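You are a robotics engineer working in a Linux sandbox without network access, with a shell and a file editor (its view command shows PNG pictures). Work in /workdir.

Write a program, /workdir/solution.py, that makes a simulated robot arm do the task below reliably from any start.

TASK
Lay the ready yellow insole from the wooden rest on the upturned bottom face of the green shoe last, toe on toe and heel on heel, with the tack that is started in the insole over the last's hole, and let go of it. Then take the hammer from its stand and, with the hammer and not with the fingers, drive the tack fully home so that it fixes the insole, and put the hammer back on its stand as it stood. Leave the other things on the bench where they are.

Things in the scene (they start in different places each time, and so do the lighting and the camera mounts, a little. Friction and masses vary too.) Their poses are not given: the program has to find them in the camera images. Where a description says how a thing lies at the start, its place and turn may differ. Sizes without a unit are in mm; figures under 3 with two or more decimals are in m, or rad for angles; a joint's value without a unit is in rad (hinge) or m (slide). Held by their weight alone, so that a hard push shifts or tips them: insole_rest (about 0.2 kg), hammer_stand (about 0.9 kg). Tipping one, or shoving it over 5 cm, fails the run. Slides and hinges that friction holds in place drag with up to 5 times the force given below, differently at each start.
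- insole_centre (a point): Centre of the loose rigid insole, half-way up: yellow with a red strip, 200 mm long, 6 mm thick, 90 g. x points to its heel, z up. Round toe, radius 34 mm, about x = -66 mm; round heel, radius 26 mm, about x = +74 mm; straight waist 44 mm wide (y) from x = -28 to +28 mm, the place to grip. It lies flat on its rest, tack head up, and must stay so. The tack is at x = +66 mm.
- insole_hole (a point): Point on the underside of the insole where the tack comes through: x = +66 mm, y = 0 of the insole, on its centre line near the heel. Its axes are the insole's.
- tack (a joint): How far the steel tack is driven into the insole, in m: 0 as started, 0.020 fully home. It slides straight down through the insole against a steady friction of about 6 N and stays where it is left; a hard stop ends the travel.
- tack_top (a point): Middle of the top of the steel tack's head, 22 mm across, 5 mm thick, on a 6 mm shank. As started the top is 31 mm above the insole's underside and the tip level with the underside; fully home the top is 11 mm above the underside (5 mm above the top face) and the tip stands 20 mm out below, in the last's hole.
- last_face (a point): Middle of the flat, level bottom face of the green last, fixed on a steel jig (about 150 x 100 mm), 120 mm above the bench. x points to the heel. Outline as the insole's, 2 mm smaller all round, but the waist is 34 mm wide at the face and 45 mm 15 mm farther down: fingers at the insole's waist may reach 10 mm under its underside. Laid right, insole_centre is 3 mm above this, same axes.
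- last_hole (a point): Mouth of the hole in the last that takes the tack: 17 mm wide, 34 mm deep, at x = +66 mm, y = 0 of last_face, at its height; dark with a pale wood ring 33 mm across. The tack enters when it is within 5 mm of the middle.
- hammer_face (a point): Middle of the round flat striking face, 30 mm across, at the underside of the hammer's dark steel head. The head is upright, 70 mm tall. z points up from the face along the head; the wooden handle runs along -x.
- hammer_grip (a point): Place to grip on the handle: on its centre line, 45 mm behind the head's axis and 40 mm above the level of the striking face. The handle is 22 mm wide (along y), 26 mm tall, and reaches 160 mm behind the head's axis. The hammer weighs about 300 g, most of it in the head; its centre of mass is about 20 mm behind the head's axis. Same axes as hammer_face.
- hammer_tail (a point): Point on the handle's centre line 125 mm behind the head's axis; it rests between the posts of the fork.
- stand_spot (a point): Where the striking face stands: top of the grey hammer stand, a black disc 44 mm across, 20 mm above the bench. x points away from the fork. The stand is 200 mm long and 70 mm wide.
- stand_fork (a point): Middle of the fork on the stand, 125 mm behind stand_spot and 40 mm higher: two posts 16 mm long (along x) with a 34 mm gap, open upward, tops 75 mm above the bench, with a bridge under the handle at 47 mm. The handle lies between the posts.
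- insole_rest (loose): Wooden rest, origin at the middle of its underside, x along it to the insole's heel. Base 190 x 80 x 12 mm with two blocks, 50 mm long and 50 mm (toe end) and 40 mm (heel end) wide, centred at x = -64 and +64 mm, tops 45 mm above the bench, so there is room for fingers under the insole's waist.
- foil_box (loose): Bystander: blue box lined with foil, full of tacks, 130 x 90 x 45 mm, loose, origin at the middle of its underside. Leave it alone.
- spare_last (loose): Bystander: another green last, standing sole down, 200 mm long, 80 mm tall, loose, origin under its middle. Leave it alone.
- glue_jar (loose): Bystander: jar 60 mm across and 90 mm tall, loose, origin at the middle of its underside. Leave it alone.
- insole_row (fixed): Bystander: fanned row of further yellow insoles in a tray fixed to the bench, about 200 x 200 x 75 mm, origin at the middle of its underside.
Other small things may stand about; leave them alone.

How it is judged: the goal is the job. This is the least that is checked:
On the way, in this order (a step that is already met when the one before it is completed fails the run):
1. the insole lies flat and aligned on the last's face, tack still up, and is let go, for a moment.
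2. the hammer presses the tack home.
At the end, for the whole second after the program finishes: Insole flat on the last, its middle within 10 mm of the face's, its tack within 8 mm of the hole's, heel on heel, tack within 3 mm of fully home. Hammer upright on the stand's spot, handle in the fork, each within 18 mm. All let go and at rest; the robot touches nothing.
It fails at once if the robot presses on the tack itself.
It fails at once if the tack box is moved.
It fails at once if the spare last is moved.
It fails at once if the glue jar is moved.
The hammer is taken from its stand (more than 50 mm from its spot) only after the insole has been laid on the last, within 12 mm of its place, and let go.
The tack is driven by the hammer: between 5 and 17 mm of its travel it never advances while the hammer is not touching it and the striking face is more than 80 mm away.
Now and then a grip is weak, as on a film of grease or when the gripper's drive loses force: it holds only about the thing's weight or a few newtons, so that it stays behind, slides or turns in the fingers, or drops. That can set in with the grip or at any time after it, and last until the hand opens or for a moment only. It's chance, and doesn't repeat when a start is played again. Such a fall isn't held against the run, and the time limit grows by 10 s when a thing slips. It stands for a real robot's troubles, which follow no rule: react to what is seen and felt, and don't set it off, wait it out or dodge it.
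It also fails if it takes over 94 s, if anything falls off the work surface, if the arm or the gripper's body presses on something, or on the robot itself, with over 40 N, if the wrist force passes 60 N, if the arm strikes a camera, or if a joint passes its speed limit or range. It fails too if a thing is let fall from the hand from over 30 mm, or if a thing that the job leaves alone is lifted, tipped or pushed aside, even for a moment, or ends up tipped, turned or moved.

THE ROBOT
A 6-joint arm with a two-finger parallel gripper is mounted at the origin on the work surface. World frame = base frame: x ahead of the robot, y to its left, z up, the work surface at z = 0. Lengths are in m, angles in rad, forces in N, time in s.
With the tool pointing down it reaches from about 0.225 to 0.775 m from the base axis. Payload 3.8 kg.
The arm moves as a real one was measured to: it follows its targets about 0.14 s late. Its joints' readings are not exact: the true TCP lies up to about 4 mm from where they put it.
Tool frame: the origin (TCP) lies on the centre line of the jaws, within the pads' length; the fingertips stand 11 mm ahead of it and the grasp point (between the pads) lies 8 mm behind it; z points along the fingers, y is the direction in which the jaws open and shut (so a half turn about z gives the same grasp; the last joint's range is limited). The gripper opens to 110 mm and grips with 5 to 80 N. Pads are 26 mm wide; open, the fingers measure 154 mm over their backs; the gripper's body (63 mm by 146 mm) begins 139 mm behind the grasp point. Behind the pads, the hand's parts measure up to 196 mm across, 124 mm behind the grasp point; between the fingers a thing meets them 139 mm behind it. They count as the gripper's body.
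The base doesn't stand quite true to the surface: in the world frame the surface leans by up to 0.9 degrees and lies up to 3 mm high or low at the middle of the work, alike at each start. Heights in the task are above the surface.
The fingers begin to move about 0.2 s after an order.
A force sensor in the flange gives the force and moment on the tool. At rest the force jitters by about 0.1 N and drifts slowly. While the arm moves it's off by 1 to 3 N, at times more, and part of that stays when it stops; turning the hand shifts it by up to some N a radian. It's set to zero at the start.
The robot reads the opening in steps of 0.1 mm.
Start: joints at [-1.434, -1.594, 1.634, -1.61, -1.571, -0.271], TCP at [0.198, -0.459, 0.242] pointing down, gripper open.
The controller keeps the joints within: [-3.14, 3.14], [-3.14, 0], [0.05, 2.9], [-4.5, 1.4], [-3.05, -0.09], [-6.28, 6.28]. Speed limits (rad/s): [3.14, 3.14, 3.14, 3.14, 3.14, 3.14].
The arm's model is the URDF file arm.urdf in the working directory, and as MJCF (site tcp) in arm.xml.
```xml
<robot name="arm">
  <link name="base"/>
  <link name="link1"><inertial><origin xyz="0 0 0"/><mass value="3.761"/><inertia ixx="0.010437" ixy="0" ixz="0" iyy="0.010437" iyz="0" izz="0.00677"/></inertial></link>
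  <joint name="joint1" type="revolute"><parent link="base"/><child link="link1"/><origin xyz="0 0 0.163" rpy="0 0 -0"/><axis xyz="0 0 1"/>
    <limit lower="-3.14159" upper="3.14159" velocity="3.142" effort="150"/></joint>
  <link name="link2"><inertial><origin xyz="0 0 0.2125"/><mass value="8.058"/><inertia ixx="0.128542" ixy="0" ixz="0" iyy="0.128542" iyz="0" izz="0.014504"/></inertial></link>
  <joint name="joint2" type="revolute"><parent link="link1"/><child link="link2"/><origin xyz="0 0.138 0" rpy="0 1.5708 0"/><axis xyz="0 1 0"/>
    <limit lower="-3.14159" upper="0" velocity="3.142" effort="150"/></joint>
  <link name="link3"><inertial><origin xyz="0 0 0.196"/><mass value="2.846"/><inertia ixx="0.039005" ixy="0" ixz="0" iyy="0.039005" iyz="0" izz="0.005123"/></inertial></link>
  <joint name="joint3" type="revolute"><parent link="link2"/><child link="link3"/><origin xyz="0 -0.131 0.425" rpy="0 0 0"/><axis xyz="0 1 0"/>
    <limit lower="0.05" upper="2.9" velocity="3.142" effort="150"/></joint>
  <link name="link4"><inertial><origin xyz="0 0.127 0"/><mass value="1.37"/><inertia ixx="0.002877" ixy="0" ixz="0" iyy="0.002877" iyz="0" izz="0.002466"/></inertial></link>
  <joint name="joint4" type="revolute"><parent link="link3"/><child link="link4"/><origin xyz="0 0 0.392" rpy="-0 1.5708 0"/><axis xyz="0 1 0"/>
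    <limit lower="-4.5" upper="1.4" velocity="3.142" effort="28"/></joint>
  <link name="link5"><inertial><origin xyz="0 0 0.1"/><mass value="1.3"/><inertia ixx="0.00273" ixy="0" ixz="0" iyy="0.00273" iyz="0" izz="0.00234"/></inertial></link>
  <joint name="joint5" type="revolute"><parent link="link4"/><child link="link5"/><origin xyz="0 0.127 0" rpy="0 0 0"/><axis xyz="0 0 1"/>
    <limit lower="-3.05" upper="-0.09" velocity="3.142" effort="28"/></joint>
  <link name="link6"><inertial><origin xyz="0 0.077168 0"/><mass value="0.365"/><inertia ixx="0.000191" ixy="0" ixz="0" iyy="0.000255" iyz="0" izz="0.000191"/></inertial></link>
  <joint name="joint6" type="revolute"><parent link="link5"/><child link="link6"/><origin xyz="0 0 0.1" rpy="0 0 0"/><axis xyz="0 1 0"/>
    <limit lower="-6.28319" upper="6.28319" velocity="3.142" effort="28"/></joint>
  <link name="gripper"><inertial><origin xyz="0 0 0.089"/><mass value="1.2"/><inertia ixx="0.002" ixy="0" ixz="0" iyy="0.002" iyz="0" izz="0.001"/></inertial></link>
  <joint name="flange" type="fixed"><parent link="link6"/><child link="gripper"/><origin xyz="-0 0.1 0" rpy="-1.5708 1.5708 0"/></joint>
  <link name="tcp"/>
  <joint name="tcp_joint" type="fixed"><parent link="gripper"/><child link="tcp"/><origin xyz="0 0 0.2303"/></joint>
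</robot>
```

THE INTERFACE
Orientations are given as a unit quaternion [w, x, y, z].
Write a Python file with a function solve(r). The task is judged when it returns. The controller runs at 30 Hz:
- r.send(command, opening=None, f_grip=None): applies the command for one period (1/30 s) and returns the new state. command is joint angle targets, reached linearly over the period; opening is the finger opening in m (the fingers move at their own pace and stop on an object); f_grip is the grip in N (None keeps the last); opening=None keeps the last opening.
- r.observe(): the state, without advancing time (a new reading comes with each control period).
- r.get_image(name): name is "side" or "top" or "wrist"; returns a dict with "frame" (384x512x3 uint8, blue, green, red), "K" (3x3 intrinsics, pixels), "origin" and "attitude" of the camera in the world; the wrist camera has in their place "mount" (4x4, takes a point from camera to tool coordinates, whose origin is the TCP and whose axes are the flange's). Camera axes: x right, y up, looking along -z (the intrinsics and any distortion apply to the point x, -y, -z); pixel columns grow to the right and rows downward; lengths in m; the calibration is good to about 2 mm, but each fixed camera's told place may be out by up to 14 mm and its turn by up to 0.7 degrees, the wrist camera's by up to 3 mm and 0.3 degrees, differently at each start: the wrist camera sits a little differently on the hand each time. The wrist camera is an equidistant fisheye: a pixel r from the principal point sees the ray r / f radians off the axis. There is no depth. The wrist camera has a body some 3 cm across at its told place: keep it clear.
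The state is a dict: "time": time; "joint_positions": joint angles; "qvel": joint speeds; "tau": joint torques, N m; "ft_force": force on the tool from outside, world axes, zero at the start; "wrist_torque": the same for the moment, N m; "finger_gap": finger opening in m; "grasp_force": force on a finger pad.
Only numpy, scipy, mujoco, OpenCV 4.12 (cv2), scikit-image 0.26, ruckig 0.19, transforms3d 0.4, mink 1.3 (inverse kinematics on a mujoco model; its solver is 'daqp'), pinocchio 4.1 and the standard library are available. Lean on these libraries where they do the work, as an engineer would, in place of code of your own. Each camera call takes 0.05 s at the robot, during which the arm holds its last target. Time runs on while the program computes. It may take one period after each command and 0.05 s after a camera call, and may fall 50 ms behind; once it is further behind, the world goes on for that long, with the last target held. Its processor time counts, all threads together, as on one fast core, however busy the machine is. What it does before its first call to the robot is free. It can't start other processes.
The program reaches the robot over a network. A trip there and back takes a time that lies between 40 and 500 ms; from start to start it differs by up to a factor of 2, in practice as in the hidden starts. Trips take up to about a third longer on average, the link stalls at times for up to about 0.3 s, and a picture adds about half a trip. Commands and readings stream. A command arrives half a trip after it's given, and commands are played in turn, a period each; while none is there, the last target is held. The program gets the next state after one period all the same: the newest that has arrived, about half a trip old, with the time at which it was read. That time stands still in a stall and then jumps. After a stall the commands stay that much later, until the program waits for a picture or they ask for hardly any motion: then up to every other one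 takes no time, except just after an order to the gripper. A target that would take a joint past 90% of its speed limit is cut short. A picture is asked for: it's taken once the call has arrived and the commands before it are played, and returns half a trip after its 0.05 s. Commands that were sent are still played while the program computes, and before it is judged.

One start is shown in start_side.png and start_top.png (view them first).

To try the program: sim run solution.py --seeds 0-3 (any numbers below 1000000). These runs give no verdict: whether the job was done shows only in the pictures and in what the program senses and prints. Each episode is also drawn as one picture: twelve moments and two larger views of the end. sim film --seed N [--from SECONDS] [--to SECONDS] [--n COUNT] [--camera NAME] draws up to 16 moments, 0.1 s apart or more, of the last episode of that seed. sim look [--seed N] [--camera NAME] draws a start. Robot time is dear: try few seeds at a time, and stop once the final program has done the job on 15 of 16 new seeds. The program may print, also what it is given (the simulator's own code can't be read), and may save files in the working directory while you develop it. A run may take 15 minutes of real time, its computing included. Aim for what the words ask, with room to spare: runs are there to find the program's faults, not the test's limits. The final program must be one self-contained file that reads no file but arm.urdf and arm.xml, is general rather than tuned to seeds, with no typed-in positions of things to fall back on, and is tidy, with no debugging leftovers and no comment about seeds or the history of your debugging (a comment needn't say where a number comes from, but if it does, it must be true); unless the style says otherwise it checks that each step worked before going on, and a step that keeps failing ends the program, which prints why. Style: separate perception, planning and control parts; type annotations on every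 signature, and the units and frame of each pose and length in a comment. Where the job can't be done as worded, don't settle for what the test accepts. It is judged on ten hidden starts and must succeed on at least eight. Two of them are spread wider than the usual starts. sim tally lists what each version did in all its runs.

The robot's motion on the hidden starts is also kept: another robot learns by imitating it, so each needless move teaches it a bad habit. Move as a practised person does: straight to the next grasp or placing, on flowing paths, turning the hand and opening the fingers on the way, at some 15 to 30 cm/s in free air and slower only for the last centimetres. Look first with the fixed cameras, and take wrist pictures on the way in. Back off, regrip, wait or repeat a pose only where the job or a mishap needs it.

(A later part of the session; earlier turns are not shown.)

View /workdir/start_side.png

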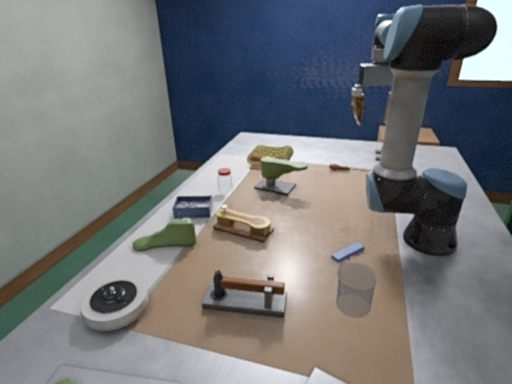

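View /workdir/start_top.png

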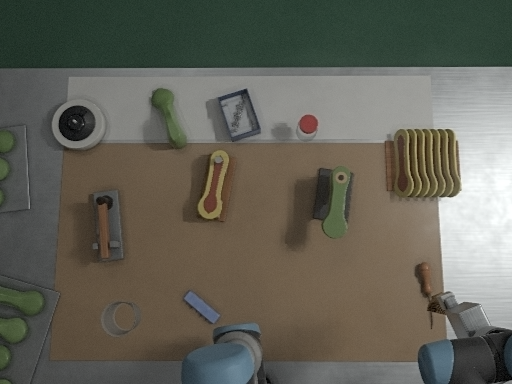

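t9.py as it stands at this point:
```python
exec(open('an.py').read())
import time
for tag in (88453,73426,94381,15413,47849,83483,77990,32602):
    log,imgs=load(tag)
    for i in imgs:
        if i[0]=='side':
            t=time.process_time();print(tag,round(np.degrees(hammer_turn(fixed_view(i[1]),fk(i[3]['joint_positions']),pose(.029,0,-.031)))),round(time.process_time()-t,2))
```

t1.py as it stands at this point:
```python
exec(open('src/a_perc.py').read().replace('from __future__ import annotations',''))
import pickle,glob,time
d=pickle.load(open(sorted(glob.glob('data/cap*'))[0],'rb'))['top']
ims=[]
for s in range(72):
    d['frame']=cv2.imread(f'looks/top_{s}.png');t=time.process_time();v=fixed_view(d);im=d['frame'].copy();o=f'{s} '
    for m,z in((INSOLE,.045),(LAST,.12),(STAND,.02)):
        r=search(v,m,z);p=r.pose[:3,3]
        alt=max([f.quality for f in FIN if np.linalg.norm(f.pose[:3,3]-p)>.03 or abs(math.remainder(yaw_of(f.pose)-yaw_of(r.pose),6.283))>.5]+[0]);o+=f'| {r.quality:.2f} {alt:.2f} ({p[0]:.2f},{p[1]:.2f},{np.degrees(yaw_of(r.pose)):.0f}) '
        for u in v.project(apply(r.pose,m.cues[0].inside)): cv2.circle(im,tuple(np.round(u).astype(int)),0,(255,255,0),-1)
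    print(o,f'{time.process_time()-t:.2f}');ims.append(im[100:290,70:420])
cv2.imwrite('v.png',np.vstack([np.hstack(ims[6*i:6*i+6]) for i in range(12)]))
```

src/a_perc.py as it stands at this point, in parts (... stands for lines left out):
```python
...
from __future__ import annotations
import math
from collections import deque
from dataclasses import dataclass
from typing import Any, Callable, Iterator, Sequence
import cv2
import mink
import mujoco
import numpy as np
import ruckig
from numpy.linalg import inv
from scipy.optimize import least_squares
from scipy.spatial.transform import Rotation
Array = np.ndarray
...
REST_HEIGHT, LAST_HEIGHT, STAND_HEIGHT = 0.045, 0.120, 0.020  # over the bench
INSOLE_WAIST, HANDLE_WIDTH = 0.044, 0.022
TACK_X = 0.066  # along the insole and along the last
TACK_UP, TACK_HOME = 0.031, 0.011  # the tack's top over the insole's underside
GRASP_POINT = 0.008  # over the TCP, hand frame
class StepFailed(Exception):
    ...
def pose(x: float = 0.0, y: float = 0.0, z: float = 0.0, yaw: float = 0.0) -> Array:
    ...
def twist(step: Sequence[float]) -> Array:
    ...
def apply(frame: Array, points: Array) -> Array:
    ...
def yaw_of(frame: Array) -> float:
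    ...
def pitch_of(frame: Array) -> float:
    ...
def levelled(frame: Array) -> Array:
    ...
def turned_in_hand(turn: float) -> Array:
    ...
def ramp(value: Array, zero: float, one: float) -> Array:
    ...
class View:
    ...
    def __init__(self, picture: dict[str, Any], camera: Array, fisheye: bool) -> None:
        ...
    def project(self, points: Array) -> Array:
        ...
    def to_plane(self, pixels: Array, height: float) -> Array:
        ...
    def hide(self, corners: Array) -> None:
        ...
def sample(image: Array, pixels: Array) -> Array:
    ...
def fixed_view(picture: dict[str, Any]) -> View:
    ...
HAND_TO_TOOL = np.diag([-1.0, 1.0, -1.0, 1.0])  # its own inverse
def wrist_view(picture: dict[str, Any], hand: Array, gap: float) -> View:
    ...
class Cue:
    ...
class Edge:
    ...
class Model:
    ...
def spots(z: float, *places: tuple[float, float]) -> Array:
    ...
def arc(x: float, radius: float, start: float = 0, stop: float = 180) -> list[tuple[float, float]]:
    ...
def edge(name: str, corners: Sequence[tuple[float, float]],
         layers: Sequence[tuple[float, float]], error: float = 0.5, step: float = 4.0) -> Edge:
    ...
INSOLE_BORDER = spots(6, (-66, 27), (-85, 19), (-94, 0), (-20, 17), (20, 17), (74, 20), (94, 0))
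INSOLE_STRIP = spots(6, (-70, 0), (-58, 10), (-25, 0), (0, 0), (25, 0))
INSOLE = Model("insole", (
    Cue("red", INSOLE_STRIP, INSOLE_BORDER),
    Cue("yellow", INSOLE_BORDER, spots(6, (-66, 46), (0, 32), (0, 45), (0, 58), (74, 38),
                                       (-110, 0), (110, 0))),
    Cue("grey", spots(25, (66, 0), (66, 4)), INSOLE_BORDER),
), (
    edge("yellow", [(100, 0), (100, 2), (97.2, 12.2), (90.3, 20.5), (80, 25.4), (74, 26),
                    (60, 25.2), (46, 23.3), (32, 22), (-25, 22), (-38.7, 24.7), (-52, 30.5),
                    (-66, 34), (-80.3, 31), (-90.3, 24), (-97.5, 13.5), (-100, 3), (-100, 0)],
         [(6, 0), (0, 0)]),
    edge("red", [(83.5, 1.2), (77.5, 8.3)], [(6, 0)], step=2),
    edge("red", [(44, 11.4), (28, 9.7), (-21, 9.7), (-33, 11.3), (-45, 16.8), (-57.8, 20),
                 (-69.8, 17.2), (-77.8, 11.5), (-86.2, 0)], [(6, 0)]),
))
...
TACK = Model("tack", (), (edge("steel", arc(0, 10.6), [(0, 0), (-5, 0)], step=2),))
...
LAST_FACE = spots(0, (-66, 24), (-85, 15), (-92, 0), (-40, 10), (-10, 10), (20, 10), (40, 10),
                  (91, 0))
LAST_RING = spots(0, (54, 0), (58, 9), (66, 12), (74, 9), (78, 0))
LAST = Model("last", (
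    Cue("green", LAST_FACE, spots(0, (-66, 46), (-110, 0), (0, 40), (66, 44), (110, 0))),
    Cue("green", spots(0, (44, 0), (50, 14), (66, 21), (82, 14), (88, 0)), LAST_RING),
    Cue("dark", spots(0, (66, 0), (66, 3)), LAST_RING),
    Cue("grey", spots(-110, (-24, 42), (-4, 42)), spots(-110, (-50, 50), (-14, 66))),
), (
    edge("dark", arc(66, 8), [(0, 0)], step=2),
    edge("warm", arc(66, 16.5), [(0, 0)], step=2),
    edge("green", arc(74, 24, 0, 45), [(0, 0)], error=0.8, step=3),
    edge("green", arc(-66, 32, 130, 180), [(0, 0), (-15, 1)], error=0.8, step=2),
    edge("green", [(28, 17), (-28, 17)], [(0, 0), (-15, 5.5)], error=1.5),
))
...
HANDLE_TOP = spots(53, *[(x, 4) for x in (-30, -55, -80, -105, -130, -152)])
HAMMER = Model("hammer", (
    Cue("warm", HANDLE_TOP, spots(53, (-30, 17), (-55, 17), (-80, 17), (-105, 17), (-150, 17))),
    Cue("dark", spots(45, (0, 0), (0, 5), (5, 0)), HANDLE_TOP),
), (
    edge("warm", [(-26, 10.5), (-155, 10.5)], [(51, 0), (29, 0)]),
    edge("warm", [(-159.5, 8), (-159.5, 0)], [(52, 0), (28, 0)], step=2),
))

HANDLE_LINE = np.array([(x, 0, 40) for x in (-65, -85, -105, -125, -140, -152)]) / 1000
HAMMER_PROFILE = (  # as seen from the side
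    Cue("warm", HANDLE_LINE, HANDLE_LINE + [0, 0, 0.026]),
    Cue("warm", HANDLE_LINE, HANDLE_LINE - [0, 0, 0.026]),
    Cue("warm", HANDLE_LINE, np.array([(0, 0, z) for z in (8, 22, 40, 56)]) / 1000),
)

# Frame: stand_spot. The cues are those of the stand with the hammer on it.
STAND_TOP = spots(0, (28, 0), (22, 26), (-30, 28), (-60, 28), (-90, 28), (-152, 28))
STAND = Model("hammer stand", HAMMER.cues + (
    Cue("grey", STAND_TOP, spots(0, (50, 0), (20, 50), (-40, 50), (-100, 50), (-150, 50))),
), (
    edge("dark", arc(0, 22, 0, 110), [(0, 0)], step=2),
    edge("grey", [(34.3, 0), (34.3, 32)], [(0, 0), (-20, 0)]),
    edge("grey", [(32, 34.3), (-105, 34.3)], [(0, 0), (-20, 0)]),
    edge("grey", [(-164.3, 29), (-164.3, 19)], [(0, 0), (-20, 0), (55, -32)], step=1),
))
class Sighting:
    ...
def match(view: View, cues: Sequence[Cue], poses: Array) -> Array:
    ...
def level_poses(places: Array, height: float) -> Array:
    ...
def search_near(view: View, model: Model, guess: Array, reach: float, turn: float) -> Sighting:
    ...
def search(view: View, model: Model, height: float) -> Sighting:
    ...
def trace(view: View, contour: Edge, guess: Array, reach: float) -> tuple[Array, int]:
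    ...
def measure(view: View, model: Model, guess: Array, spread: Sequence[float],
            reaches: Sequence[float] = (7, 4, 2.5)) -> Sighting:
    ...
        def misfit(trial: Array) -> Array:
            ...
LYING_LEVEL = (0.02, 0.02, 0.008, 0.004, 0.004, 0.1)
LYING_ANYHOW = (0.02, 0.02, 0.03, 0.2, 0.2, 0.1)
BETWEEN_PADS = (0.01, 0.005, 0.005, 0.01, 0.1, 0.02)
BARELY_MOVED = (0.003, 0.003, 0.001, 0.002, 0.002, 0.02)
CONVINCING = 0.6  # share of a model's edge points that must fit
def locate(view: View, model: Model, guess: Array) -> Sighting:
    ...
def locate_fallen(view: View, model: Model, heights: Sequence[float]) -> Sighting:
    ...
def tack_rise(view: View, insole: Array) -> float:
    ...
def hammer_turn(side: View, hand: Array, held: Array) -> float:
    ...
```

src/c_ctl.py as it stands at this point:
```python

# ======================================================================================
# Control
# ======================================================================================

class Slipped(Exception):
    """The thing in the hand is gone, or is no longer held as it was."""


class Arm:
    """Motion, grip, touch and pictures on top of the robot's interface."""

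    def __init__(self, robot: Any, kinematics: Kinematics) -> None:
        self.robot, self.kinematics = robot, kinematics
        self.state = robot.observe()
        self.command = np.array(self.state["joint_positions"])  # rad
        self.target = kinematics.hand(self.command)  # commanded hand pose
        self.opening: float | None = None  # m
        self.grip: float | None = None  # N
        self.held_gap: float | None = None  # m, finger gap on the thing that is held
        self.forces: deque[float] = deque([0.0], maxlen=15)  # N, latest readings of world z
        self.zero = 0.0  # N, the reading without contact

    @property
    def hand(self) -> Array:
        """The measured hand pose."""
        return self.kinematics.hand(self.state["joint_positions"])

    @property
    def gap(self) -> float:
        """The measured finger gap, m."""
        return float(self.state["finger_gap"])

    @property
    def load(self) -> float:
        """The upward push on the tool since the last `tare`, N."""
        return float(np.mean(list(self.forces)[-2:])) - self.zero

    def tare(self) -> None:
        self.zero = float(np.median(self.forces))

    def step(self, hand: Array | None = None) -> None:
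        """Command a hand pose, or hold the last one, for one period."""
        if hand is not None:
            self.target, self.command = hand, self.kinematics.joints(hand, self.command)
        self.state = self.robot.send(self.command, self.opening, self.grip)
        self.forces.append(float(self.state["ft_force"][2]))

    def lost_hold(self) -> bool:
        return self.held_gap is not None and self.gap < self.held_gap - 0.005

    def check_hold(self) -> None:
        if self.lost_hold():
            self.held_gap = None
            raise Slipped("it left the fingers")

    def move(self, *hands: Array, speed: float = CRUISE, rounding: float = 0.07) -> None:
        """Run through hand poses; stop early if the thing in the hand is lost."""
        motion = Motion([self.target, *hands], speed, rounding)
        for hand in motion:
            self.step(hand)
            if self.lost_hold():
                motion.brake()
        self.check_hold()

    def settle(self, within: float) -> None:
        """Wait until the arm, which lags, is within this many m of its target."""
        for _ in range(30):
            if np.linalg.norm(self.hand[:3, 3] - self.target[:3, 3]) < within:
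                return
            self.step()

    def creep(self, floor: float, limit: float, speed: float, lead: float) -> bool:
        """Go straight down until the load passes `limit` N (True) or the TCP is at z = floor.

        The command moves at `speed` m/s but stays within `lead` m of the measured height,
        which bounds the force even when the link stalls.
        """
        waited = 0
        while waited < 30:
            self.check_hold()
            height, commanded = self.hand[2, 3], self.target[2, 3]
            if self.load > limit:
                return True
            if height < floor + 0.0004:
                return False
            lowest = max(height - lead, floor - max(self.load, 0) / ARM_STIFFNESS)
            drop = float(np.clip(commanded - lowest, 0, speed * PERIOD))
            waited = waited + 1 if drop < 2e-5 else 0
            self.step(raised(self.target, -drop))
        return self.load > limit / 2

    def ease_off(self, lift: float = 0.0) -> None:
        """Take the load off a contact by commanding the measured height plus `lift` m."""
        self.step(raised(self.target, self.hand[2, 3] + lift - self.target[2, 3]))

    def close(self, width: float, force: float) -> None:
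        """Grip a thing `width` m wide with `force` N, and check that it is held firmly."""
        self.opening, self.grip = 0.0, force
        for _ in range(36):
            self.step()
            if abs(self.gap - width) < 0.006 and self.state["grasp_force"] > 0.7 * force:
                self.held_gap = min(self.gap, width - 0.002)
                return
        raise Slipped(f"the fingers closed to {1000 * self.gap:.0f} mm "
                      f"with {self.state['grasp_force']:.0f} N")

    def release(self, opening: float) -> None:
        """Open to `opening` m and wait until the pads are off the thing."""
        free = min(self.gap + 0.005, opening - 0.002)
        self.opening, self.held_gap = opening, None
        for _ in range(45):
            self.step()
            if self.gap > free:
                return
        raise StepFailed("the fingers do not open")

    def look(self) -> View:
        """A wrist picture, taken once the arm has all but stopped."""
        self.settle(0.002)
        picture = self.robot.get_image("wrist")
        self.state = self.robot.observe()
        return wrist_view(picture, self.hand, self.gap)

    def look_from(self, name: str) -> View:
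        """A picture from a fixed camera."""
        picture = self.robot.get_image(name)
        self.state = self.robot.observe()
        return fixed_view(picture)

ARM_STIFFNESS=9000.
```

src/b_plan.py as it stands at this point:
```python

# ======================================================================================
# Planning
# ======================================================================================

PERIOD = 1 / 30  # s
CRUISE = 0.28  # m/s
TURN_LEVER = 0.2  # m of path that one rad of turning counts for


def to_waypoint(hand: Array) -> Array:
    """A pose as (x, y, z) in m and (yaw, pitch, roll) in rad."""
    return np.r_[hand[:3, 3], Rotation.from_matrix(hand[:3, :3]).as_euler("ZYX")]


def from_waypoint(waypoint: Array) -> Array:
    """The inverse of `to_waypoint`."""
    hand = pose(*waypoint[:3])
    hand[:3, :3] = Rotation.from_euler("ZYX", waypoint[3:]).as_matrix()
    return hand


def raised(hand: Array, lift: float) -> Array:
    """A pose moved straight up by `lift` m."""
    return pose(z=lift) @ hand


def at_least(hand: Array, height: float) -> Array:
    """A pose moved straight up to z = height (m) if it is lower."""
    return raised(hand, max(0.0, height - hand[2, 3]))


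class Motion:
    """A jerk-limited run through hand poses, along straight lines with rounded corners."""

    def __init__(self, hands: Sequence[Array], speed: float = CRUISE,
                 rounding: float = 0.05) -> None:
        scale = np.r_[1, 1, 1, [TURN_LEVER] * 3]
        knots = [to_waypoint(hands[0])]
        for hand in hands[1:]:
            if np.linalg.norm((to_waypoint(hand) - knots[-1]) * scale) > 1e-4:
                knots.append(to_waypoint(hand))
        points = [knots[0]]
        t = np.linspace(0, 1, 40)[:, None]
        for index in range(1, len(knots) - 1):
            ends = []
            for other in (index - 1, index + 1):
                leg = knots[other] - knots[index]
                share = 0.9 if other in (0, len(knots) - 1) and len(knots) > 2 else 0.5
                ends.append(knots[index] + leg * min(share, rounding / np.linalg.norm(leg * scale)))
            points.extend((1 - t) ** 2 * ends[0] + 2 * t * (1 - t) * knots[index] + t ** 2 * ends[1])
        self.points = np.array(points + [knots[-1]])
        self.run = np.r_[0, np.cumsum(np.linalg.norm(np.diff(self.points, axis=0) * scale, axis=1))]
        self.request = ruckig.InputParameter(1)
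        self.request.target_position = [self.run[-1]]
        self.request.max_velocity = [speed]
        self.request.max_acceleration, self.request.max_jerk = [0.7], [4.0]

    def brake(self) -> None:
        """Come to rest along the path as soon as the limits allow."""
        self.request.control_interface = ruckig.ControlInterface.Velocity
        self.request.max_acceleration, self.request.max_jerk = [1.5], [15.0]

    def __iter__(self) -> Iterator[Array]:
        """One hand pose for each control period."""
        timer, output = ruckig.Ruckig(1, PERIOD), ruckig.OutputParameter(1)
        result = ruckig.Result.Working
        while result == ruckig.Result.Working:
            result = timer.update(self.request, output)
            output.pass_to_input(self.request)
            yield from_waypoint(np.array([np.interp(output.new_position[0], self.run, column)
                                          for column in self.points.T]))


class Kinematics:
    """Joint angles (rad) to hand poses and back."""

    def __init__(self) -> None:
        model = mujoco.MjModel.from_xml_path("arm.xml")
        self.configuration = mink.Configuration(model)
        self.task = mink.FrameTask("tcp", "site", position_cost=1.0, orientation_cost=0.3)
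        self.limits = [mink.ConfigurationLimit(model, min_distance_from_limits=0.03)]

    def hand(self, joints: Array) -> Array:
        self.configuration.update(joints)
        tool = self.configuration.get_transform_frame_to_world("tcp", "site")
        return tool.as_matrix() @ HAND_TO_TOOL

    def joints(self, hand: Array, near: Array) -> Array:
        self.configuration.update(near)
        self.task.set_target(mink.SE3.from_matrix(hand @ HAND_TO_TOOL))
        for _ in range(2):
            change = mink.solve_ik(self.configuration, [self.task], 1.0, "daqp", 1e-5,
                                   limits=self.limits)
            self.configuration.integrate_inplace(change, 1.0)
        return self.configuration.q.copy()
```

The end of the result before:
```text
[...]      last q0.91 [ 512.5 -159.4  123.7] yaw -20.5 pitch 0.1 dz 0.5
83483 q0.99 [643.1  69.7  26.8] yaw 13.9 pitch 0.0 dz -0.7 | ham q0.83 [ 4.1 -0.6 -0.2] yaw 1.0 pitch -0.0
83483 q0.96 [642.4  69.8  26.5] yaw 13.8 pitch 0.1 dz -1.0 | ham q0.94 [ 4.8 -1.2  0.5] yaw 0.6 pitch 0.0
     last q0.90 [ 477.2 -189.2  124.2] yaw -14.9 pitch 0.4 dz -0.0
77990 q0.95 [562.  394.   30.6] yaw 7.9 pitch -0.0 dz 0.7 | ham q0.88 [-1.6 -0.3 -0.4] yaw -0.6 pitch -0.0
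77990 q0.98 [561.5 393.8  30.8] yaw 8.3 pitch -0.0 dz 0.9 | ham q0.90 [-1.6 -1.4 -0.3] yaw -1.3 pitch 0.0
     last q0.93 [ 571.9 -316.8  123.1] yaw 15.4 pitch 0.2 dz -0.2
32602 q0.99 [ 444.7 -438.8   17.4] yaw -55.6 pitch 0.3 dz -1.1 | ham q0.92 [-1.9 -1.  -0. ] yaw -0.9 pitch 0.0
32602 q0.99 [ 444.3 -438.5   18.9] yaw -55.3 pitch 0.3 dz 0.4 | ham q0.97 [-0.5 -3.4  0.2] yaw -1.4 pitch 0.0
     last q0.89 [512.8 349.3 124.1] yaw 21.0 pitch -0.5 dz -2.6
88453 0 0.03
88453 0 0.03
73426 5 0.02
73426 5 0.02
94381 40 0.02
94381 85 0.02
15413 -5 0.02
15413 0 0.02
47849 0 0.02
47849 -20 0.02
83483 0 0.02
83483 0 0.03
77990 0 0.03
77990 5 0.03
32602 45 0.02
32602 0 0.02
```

```bash
cd /workdir; cat > t10.py <<'E'
exec(open('an.py').read())
o=[]
for tag in (88453,73426,94381,15413,47849,83483,77990,32602):
    log,imgs=load(tag)
    for i in imgs:
        if i[0]=='side':
            v=fixed_view(i[1]);H=fk(i[3]['joint_positions']);u=v.project(H[:3,3]).astype(int)
            im=i[1]['frame'].copy()
            for p in v.project(apply(H@pose(.029,0,-.031),np.r_[HANDLE_LINE,[[0,0,0],[0,0,.07]]])): cv2.circle(im,tuple(np.round(p).astype(int)),0,(255,255,0))
            o.append(cv2.resize(im[u[1]-50:u[1]+40,u[0]-35:u[0]+90],None,fx=4,fy=4,interpolation=cv2.INTER_CUBIC))
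cv2.imwrite('v.png',np.vstack([np.hstack(o[i:i+4]) for i in range(0,16,4)]))
E
python t10.py
```

View /workdir/v.png

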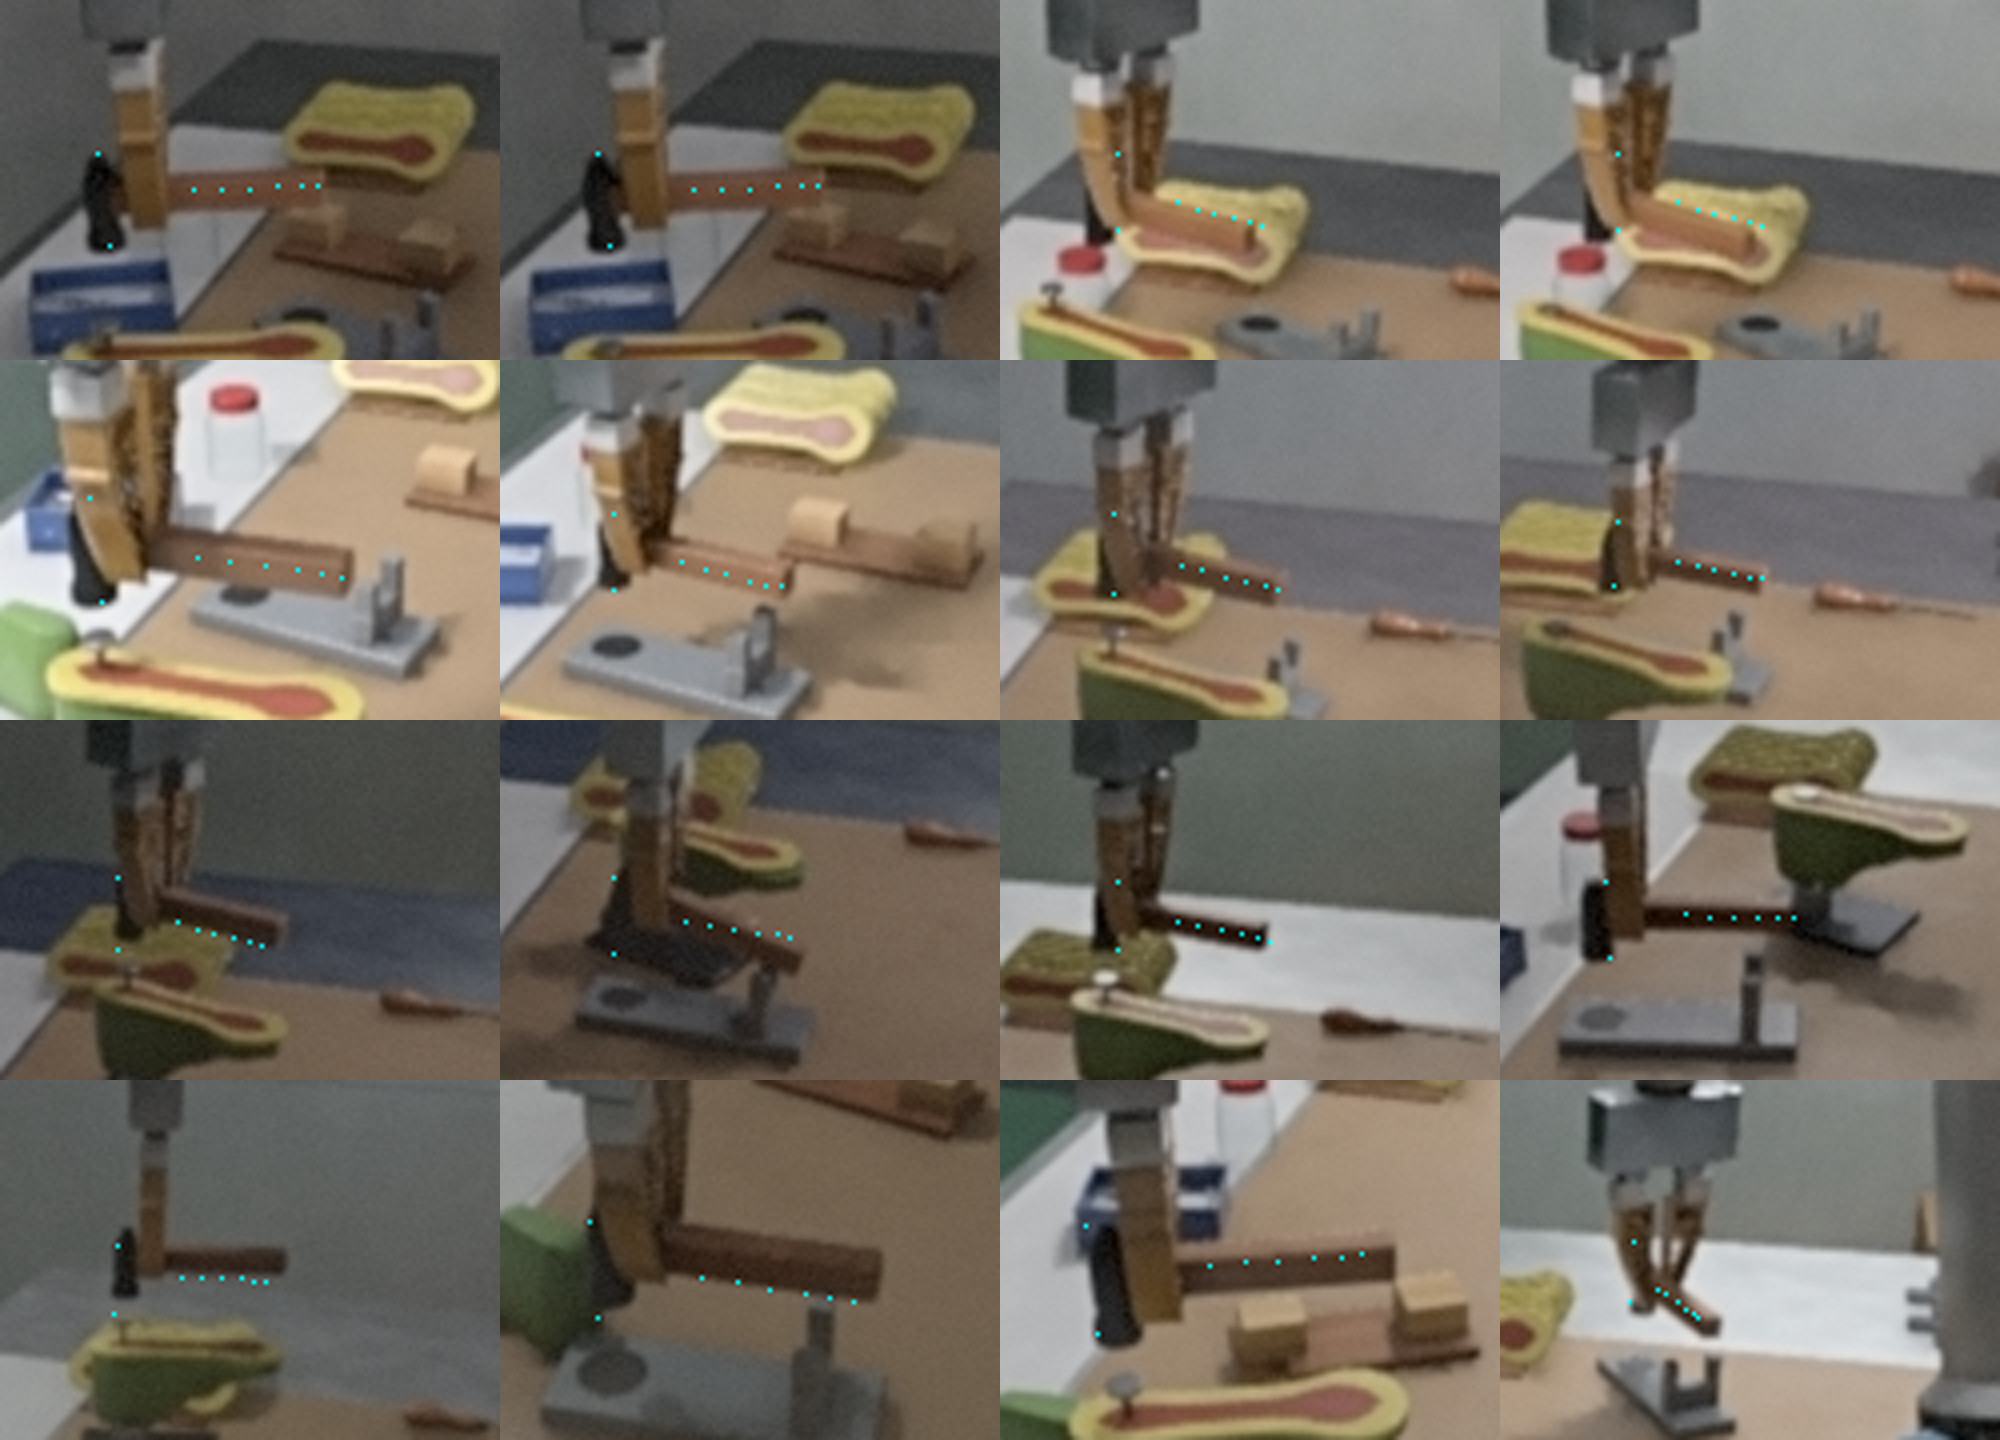

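```bash
cd /workdir; python - <<'E'
p='src/a_perc.py';s=open(p).read()
a=s.index('HANDLE_LINE =');b=s.index('# Frame: stand_spot')
s=s[:a]+'''HANDLE_LINE = np.array([(x, 0, 40) for x in (-65, -85, -105, -125, -140, -152)]) / 1000
HAMMER_PROFILE = (  # the handle, seen from the side
    Cue("red", HANDLE_LINE, HANDLE_LINE + [0, 0, 0.028]),
    Cue("red", HANDLE_LINE, HANDLE_LINE - [0, 0, 0.028]),
    Cue("red", HANDLE_LINE[-2:], HANDLE_LINE[-2:] - [0.04, 0, 0]),
)

'''+s[b:]
open(p,'w').write(s)
p='src/c_ctl.py';s=open(p).read()
s=s.replace("\nARM_STIFFNESS=9000.\n","")
s=s.replace('''class Slipped(''','''ARM_STIFFNESS = 9000.0  # N for each m that the command is ahead of a blocked hand


class Slipped(''')
s=s.replace('''    def move(self, *hands: Array, speed: float = CRUISE, rounding: float = 0.07) -> None:
        """Run through hand poses; stop early if the thing in the hand is lost."""
        motion = Motion([self.target, *hands], speed, rounding)
        for hand in motion:
''','''    def move(self, *hands: Array, rounding: float = 0.07,
             final_grip: float | None = None) -> None:
        """Run through hand poses; stop early if the thing in the hand is lost.

        `rounding` (m) is how far from a corner the path begins to bend. `final_grip` (N)
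        becomes the grip for the last few centimetres.
        """
        motion = Motion([self.target, *hands], rounding)
        for hand in motion:
            if final_grip and np.linalg.norm(hand[:3, 3] - hands[-1][:3, 3]) < 0.04:
                self.grip = final_grip
''')
open(p,'w').write(s)
p='src/b_plan.py';s=open(p).read()
s=s.replace('''    def __init__(self, hands: Sequence[Array], speed: float = CRUISE,
                 rounding: float = 0.05) -> None:
''','''    def __init__(self, hands: Sequence[Array], rounding: float) -> None:
        """`rounding` (m) is how far from a corner the path begins to bend."""
''').replace("max_velocity = [speed]","max_velocity = [CRUISE]").replace(" and len(knots) > 2","")
s=s.replace('''class Motion:''','''def over_to(start: Array, goal: Array, height: float) -> tuple[Array, Array, Array]:
    """Hand poses that lead from `start` to `goal`, crossing at z = height (m) or above."""
    if np.linalg.norm(start[:2, 3] - goal[:2, 3]) < 0.04:
        height = goal[2, 3]
    return at_least(start, height), at_least(goal, height), goal


def beside(thing: Array, towards: Array, along: float, across: float, up: float) -> Array:
    """A pose offset (m) in a thing's frame, across to the side where `towards` is."""
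    return thing @ pose(along, math.copysign(across, (inv(thing) @ towards)[1, 3]), up)


def tilt_of(frame: Array) -> float:
    """Angle in rad between a pose's z axis and the vertical."""
    return math.acos(min(1.0, frame[2, 2]))


def squared_up(frame: Array) -> Array:
    """A measured pose, levelled if its tilt is small enough to be measuring noise."""
    return levelled(frame) if tilt_of(frame) < 0.05 else frame


def offset(frame: Array, reference: Array, x: float = 0.0) -> float:
    """Level distance in m between the points `x` m along the axes of two poses."""
    return float(np.linalg.norm(((frame - reference) @ [x, 0, 0, 1])[:2]))


def is_laid(insole: Array, last: Array) -> bool:
    """Whether the insole lies flat on the last, with the tack well within the hole."""
    return (offset(insole, last, TACK_X) < 0.003 and offset(insole, last) < 0.005
            and abs(insole[2, 3] - last[2, 3]) < 0.008 and tilt_of(insole) < 0.05)


def is_racked(hammer: Array, stand: Array) -> bool:
    """Whether the hammer stands on the spot with its handle in the fork."""
    return offset(hammer, stand) < 0.010 and offset(hammer, stand, -0.125) < 0.012


class Motion:''')
open(p,'w').write(s)
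E
python t9.py
cat > src/d_job.py <<'E'


# ======================================================================================
# The job
# ======================================================================================

TRIES = 4  # for each step
CROSSING = 0.175  # m, TCP height at which the fingers clear everything on the bench
INSOLE_OPENING, HAMMER_OPENING = 0.072, 0.054  # m
INSOLE_GRIP, HAMMER_GRIP, YIELDING_GRIP = 30.0, 80.0, 14.0  # N
# Hand poses in the thing's frame. The fingertips reach 5.5 mm under the insole. The handle
# is taken close behind the head, where its weight and the tack have little leverage.
INSOLE_HOLD = pose(z=0.0055)
HAMMER_HOLD = pose(x=-0.030, z=0.031)


class Job:
    """The steps of the job, each checked, and what is known of where things are."""

    def __init__(self, arm: Arm) -> None:
        self.arm = arm
        self.home = arm.target  # a hand pose that leaves the top camera's view free
        top = arm.look_from("top")
        # World poses, refined by the wrist camera as the job goes on.
        self.insole = self.spot(top, INSOLE, REST_HEIGHT)
        self.last = self.spot(top, LAST, LAST_HEIGHT)
        self.stand = self.spot(top, STAND, STAND_HEIGHT)
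        self.hammer = self.stand
        self.hammer_fell = False

    @staticmethod
    def spot(top: View, model: Model, height: float) -> Array:
        seen = search(top, model, height)
        if seen.quality < 0.15:
            raise StepFailed(f"the top camera does not show the {model.name}")
        return seen.pose

    def run(self) -> None:
        self.first_look_at_insole()
        self.lay_insole()
        self.look_at_stand()
        for _ in range(TRIES):
            home = self.use_hammer()
            self.rack_hammer()
            if home:
                print("Done: the insole is tacked to the last and the hammer is on its stand.")
                return
            if not is_laid(self.insole, self.last):
                self.look_at_insole(self.last)
                self.lay_insole()
                self.look_at_stand()
        raise StepFailed("the tack would not go home")

    def look_from(self, hand: Array, opening: float) -> View:
        """Take the empty hand to a pose, opening it (m) on the way, and look."""
        self.arm.opening = opening
        self.arm.move(*over_to(self.arm.target, hand, CROSSING))
        return self.arm.look()

    def find_fallen(self, model: Model, heights: Sequence[float]) -> Array:
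        """The pose of a thing that is not where it was expected, seen from right above it."""
        view = self.look_from(at_least(levelled(self.arm.target), 0.22), 0.09)
        seen = locate_fallen(view, model, heights)
        if seen.quality < CONVINCING:
            self.arm.move(self.home)
            self.arm.settle(0.01)
            top = self.arm.look_from("top")
            seen = max((search(top, model, z) for z in heights), key=lambda s: s.quality)
            if seen.quality < 0.3:
                raise StepFailed(f"the {model.name} fell and is not lying as it can be picked up")
        above = levelled(seen.pose) @ pose(x=-0.03 if model is INSOLE else -0.07)
        seen = locate_fallen(self.look_from(at_least(above, CROSSING), 0.08), model, heights)
        if seen.quality < CONVINCING or tilt_of(seen.pose) > 0.7:
            raise StepFailed(f"the {model.name} fell and is not lying as it can be picked up")
        return squared_up(seen.pose)

    def take(self, thing: Array, hold: Array, width: float, grip: float, fallen: bool) -> Array:
        """Grip a thing from above; returns its pose in the hand frame."""
        arm, hand = self.arm, thing @ hold
        if fallen:  # the fingertips may meet whatever it has landed on
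            arm.move(at_least(hand, min(arm.target[2, 3], hand[2, 3] + 0.12)), raised(hand, 0.012))
            arm.tare()
            if arm.creep(hand[2, 3], limit=3.0, speed=0.008, lead=0.002):
                arm.ease_off(0.001)
        else:
            arm.move(raised(hand, 0.05), hand)
        arm.settle(0.008)
        arm.close(width, grip)
        return inv(arm.target) @ thing

    # ---- The insole ------------------------------------------------------------------

    def first_look_at_insole(self) -> None:
        """Measure the insole, and take the top camera's error out of the other poses."""
        rough = self.insole
        self.look_at_insole(rough)
        error = pose(*(self.insole - rough)[:2, 3])
        self.last, self.stand = error @ self.last, error @ self.stand

    def look_at_insole(self, guess: Array, rise: float = 0.08) -> None:
        """Measure the insole from `rise` m above where it is expected."""
        view = self.look_from(levelled(guess) @ pose(z=rise), INSOLE_OPENING)
        seen = locate(view, INSOLE, guess)
        if seen.quality > 0.8:
            self.insole = levelled(seen.pose)
        else:
            self.insole = self.find_fallen(INSOLE, (0.0, REST_HEIGHT, LAST_HEIGHT))

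    def lay_insole(self) -> None:
        """Bring the insole from wherever it lies onto the last."""
        for attempt in range(TRIES + 1):
            if is_laid(self.insole, self.last):
                return
            if attempt == TRIES:
                raise StepFailed("the insole would not stay in its place on the last")
            try:
                held = self.take(self.insole, INSOLE_HOLD, INSOLE_WAIST, INSOLE_GRIP, attempt > 0)
                self.set_on_last(self.carry_to_last(held))
                self.look_at_insole(self.last, rise=0.055)
            except Slipped as slip:
                print(f"The insole slipped: {slip}.")
                self.arm.release(INSOLE_OPENING)
                if offset(self.arm.slipped_at, self.insole) < 0.03:
                    self.look_at_insole(self.insole)
                else:
                    self.insole = self.find_fallen(INSOLE, (0.0, REST_HEIGHT, LAST_HEIGHT))

    def carry_to_last(self, held: Array) -> Array:
        """Carry the insole to where one picture shows both it and the whole last.

        Measures the last, and returns the insole's pose in the hand frame. As both come
        from the same picture, the errors of the camera's mount and of the joints cancel.
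        """
        arm = self.arm
        lookout = beside(self.last, arm.target, -0.085, 0.09, 0.055)
        arm.move(at_least(arm.target, lookout[2, 3] - 0.015), lookout)
        for _ in range(TRIES):
            view = arm.look()
            arm.check_hold()
            last = locate(view, LAST, self.last)
            if last.quality > CONVINCING:
                break
            self.last = search(view, LAST, LAST_HEIGHT).pose
            arm.move(beside(self.last, arm.target, -0.085, 0.09, 0.055))
        else:
            raise StepFailed("the wrist camera does not show the last")
        self.last = levelled(last.pose)
        fits = []
        for turn in (0.0, -0.2, 0.2, -0.45, 0.45):
            fits.append(measure(view, INSOLE, arm.hand @ turned_in_hand(turn) @ held, BETWEEN_PADS))
            if fits[-1].quality > 0.9:
                break
        return squared_up(inv(arm.hand) @ max(fits, key=lambda seen: seen.quality).pose)

    def set_on_last(self, held: Array) -> None:
        """Lower the insole until it touches the last, and let go."""
        arm, hand = self.arm, self.last @ inv(held)
        arm.move(raised(hand, 0.03), raised(hand, 0.004), rounding=0.05)
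        arm.tare()
        if arm.creep(hand[2, 3] - 0.004, limit=2.5, speed=0.008, lead=0.0018):
            arm.ease_off()
        arm.release(INSOLE_OPENING)

    # ---- The hammer ------------------------------------------------------------------

    def look_at_stand(self) -> None:
        """Measure the stand and the hammer on it."""
        for _ in range(TRIES):
            view = self.look_from(self.stand @ pose(-0.055, 0, 0.1), HAMMER_OPENING)
            seen = locate(view, STAND, self.stand)
            if seen.quality > CONVINCING:
                self.stand = levelled(seen.pose)
                return self.look_for_hammer(view)
            self.stand = search(view, STAND, STAND_HEIGHT).pose
        raise StepFailed("the wrist camera does not show the hammer stand")

    def look_for_hammer(self, view: View) -> None:
        """Measure the hammer in a picture of the stand, or else find where it fell."""
        rough = search_near(view, HAMMER, self.stand, 0.024, 0.08)
        seen = measure(view, HAMMER, rough.pose, (0.006, 0.005, 5e-4, 1e-3, 1e-3, 0.05))
        self.hammer_fell = rough.quality < 0.3 or seen.quality < 0.5
        self.hammer = self.find_fallen(HAMMER, (0.0,)) if self.hammer_fell else levelled(seen.pose)

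    def take_hammer(self) -> Array:
        """Grip the hammer; returns its pose in the hand frame."""
        return self.take(self.hammer, HAMMER_HOLD, HANDLE_WIDTH, HAMMER_GRIP, self.hammer_fell)

    def use_hammer(self) -> bool:
        """Take the hammer, press the tack, set the hammer back. True if the tack is home."""
        home = False
        try:
            held = self.take_hammer()
            felt_stop = self.press_tack(held)
            home = self.check_tack(held, felt_stop)
            if not (home and felt_stop):
                turn = hammer_turn(self.arm.look_from("side"), self.arm.hand, held)
                print(f"The hammer has turned by {math.degrees(turn):.0f} degrees in the fingers.")
                # The stand itself rights a hammer that is head-up or a little head-down.
                if turn > 0.25:
                    held = turned_in_hand(min(turn, 0.9)) @ held
            self.set_on_stand(held)
        except Slipped as slip:
            print(f"The hammer slipped: {slip}.")
            self.arm.release(HAMMER_OPENING)
        return home

    def press_tack(self, held: Array) -> bool:
        """Press the tack down with the face. True if its stop is felt after the full travel."""
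        arm = self.arm
        hand = self.insole @ pose(TACK_X, 0, TACK_UP) @ inv(held)
        arm.move(*over_to(arm.target, raised(hand, 0.005), hand[2, 3] + 0.035), rounding=0.06)
        arm.tare()
        if not arm.creep(hand[2, 3] - (TACK_UP - TACK_HOME) - 0.005, 3.5, 0.015, lead=0.004):
            return False
        touch = arm.hand[2, 3]  # m
        travel = touch - (hand[2, 3] - (TACK_UP - TACK_HOME))
        drag = 0.0  # N, the tack's friction
        if travel > 0.012:
            # Learn the friction on the first stretch, then watch for any rise beyond it.
            travel = TACK_UP - TACK_HOME
            if arm.creep(touch - 0.004, 38.0, 0.015, lead=0.0045):
                arm.ease_off()
                return False
            drag = arm.load
            if arm.creep(touch - travel + 0.002, drag + 9.0, 0.018, lead=0.0045):
                arm.ease_off()
                return False
        stopped = arm.creep(touch - travel - 0.005, (drag or 30.0) + 7.0, 0.004, lead=0.0045)
        arm.ease_off()
        return stopped and abs(touch - arm.hand[2, 3] - travel) < 0.003

    def check_tack(self, held: Array, felt_stop: bool) -> bool:
        """Look past the hammer on the way back to the stand. True if the tack is home."""
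        arm = self.arm
        lookout = beside(self.insole, self.stand, TACK_X, 0.075, TACK_UP + 0.025) @ inv(held)
        arm.move(at_least(arm.target, lookout[2, 3]), lookout, rounding=0.03)
        view = arm.look()
        seen = measure(view, INSOLE, self.insole, BARELY_MOVED)
        if seen.quality < CONVINCING:
            seen = locate(view, INSOLE, self.insole)
        self.insole = squared_up(seen.pose)
        proud = tack_rise(view, self.insole) - TACK_HOME  # m
        print(f"The tack is {1000 * proud:.1f} mm from home by sight; stop felt: {felt_stop}.")
        return seen.quality > CONVINCING and proud < (0.0025 if felt_stop else 0.001)

    def set_on_stand(self, held: Array) -> None:
        """Lower the hammer onto the spot and into the fork, and let go.

        The grip is eased at the end, so that a hammer that has shifted in the fingers is
        righted by the stand instead of being driven into it.
        """
        arm, hand = self.arm, self.stand @ inv(held)
        crossing = hand[2, 3] + LAST_HEIGHT + 0.03
        arm.move(at_least(arm.target, crossing), at_least(hand, crossing), raised(hand, 0.002),
                 rounding=0.06, final_grip=YIELDING_GRIP)
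        arm.tare()
        arm.settle(0.003)
        if arm.creep(hand[2, 3] - 0.012, limit=4.5, speed=0.008, lead=0.002):
            arm.ease_off()
        arm.release(HAMMER_OPENING)

    def rack_hammer(self) -> None:
        """Rise from the stand and see that the hammer is on it; put it right if not."""
        for _ in range(TRIES):
            self.look_for_hammer(self.look_from(self.stand @ pose(-0.045, 0, 0.1), HAMMER_OPENING))
            if is_racked(self.hammer, self.stand) and not self.hammer_fell:
                return
            try:
                self.set_on_stand(self.take_hammer())
            except Slipped as slip:
                print(f"The hammer slipped: {slip}.")
                self.arm.release(HAMMER_OPENING)
        raise StepFailed("the hammer would not stay on its stand")


def solve(r: Any) -> None:
    """Do the job on the robot `r`; if a step keeps failing, say why and stop."""
    arm = Arm(r, Kinematics())
    try:
        Job(arm).run()
    except StepFailed as reason:
        print(f"Stopped: {reason}.")
E
python - <<'E'
p='/workdir/src/c_ctl.py';s=open(p).read()
s=s.replace('''        self.forces: deque''','''        self.slipped_at = self.target  # hand pose at which a thing was last felt in the fingers
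        self.forces: deque''')
s=s.replace('''        self.forces.append(float(self.state["ft_force"][2]))
''','''        self.forces.append(float(self.state["ft_force"][2]))
        if not self.lost_hold() and self.opening == 0.0:
            self.slipped_at = self.hand
''').replace("slipped_at","last_held_at")
open(p,'w').write(s)
p='/workdir/src/d_job.py';s=open(p).read().replace("slipped_at","last_held_at");open(p,'w').write(s)
E
cat > mk.sh <<'E'
cd /workdir; cat src/a_perc.py src/b_plan.py src/c_ctl.py src/d_job.py > solution.py; cat solution.py $1 rec.py > dev.py
E
sh mk.sh; sim run dev.py --seeds 8,5,7,9 | grep -v drawn
```

```text
88453 5 0.04
88453 0 0.03
73426 0 0.03
73426 0 0.03
94381 50 0.03
94381 0 0.03
15413 10 0.03
15413 0 0.03
47849 -5 0.02
47849 0 0.02
83483 0 0.03
83483 -5 0.02
77990 0 0.03
77990 0 0.03
32602 -10 0.03
32602 -5 0.04
seed 8: ran (44.48 s, 0.27 s of it while the program computed)
  peaks (forces smoothed over 0.04 s; joint_speed as a share of its limit): {'wrist_N': 41.76, 'joint_speed': 0.25}
  printed:
    The tack is 19.4 mm from home by sight; stop felt: False.
    The hammer has turned by -10 degrees in the fingers.
    The tack is -0.0 mm from home by sight; stop felt: True.
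    Done: the insole is tacked to the last and the hammer is on its stand.
    tag 47849
seed 5: ran (49.35 s, 0.22 s of it while the program computed)
  peaks (forces smoothed over 0.04 s; joint_speed as a share of its limit): {'wrist_N': 20.83, 'joint_speed': 0.23}
  printed:
    The tack is 0.8 mm from home by sight; stop felt: True.
    Stopped: the hammer would not stay on its stand.
    tag 29139
seed 7: ran (64.29 s, 0.3 s of it while the program computed)
  peaks (forces smoothed over 0.04 s; joint_speed as a share of its limit): {'wrist_N': 38.15, 'joint_speed': 0.25}
  printed:
    The tack is 2.8 mm from home by sight; stop felt: True.
    The hammer has turned by 0 degrees in the fingers.
    The tack is 3.2 mm from home by sight; stop felt: True.
    The hammer has turned by 0 degrees in the fingers.
    The tack is 3.2 mm from home by sight; stop felt: True.
    The hammer has turned by 0 degrees in the fingers.
    The tack is 2.4 mm from home by sight; stop felt: False.
    The hammer has turned by -5 degrees in the fingers.
    Stopped: the tack would not go home.
    tag 35768
seed 9: ran (26.72 s, 0.26 s of it while the program computed)
  peaks (forces smoothed over 0.04 s; joint_speed as a share of its limit): {'wrist_N': 19.54, 'joint_speed': 0.35}
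  printed:
    The tack is 0.1 mm from home by sight; stop felt: True.
    Done: the insole is tacked to the last and the hammer is on its stand.
    tag 84628
4 run
```

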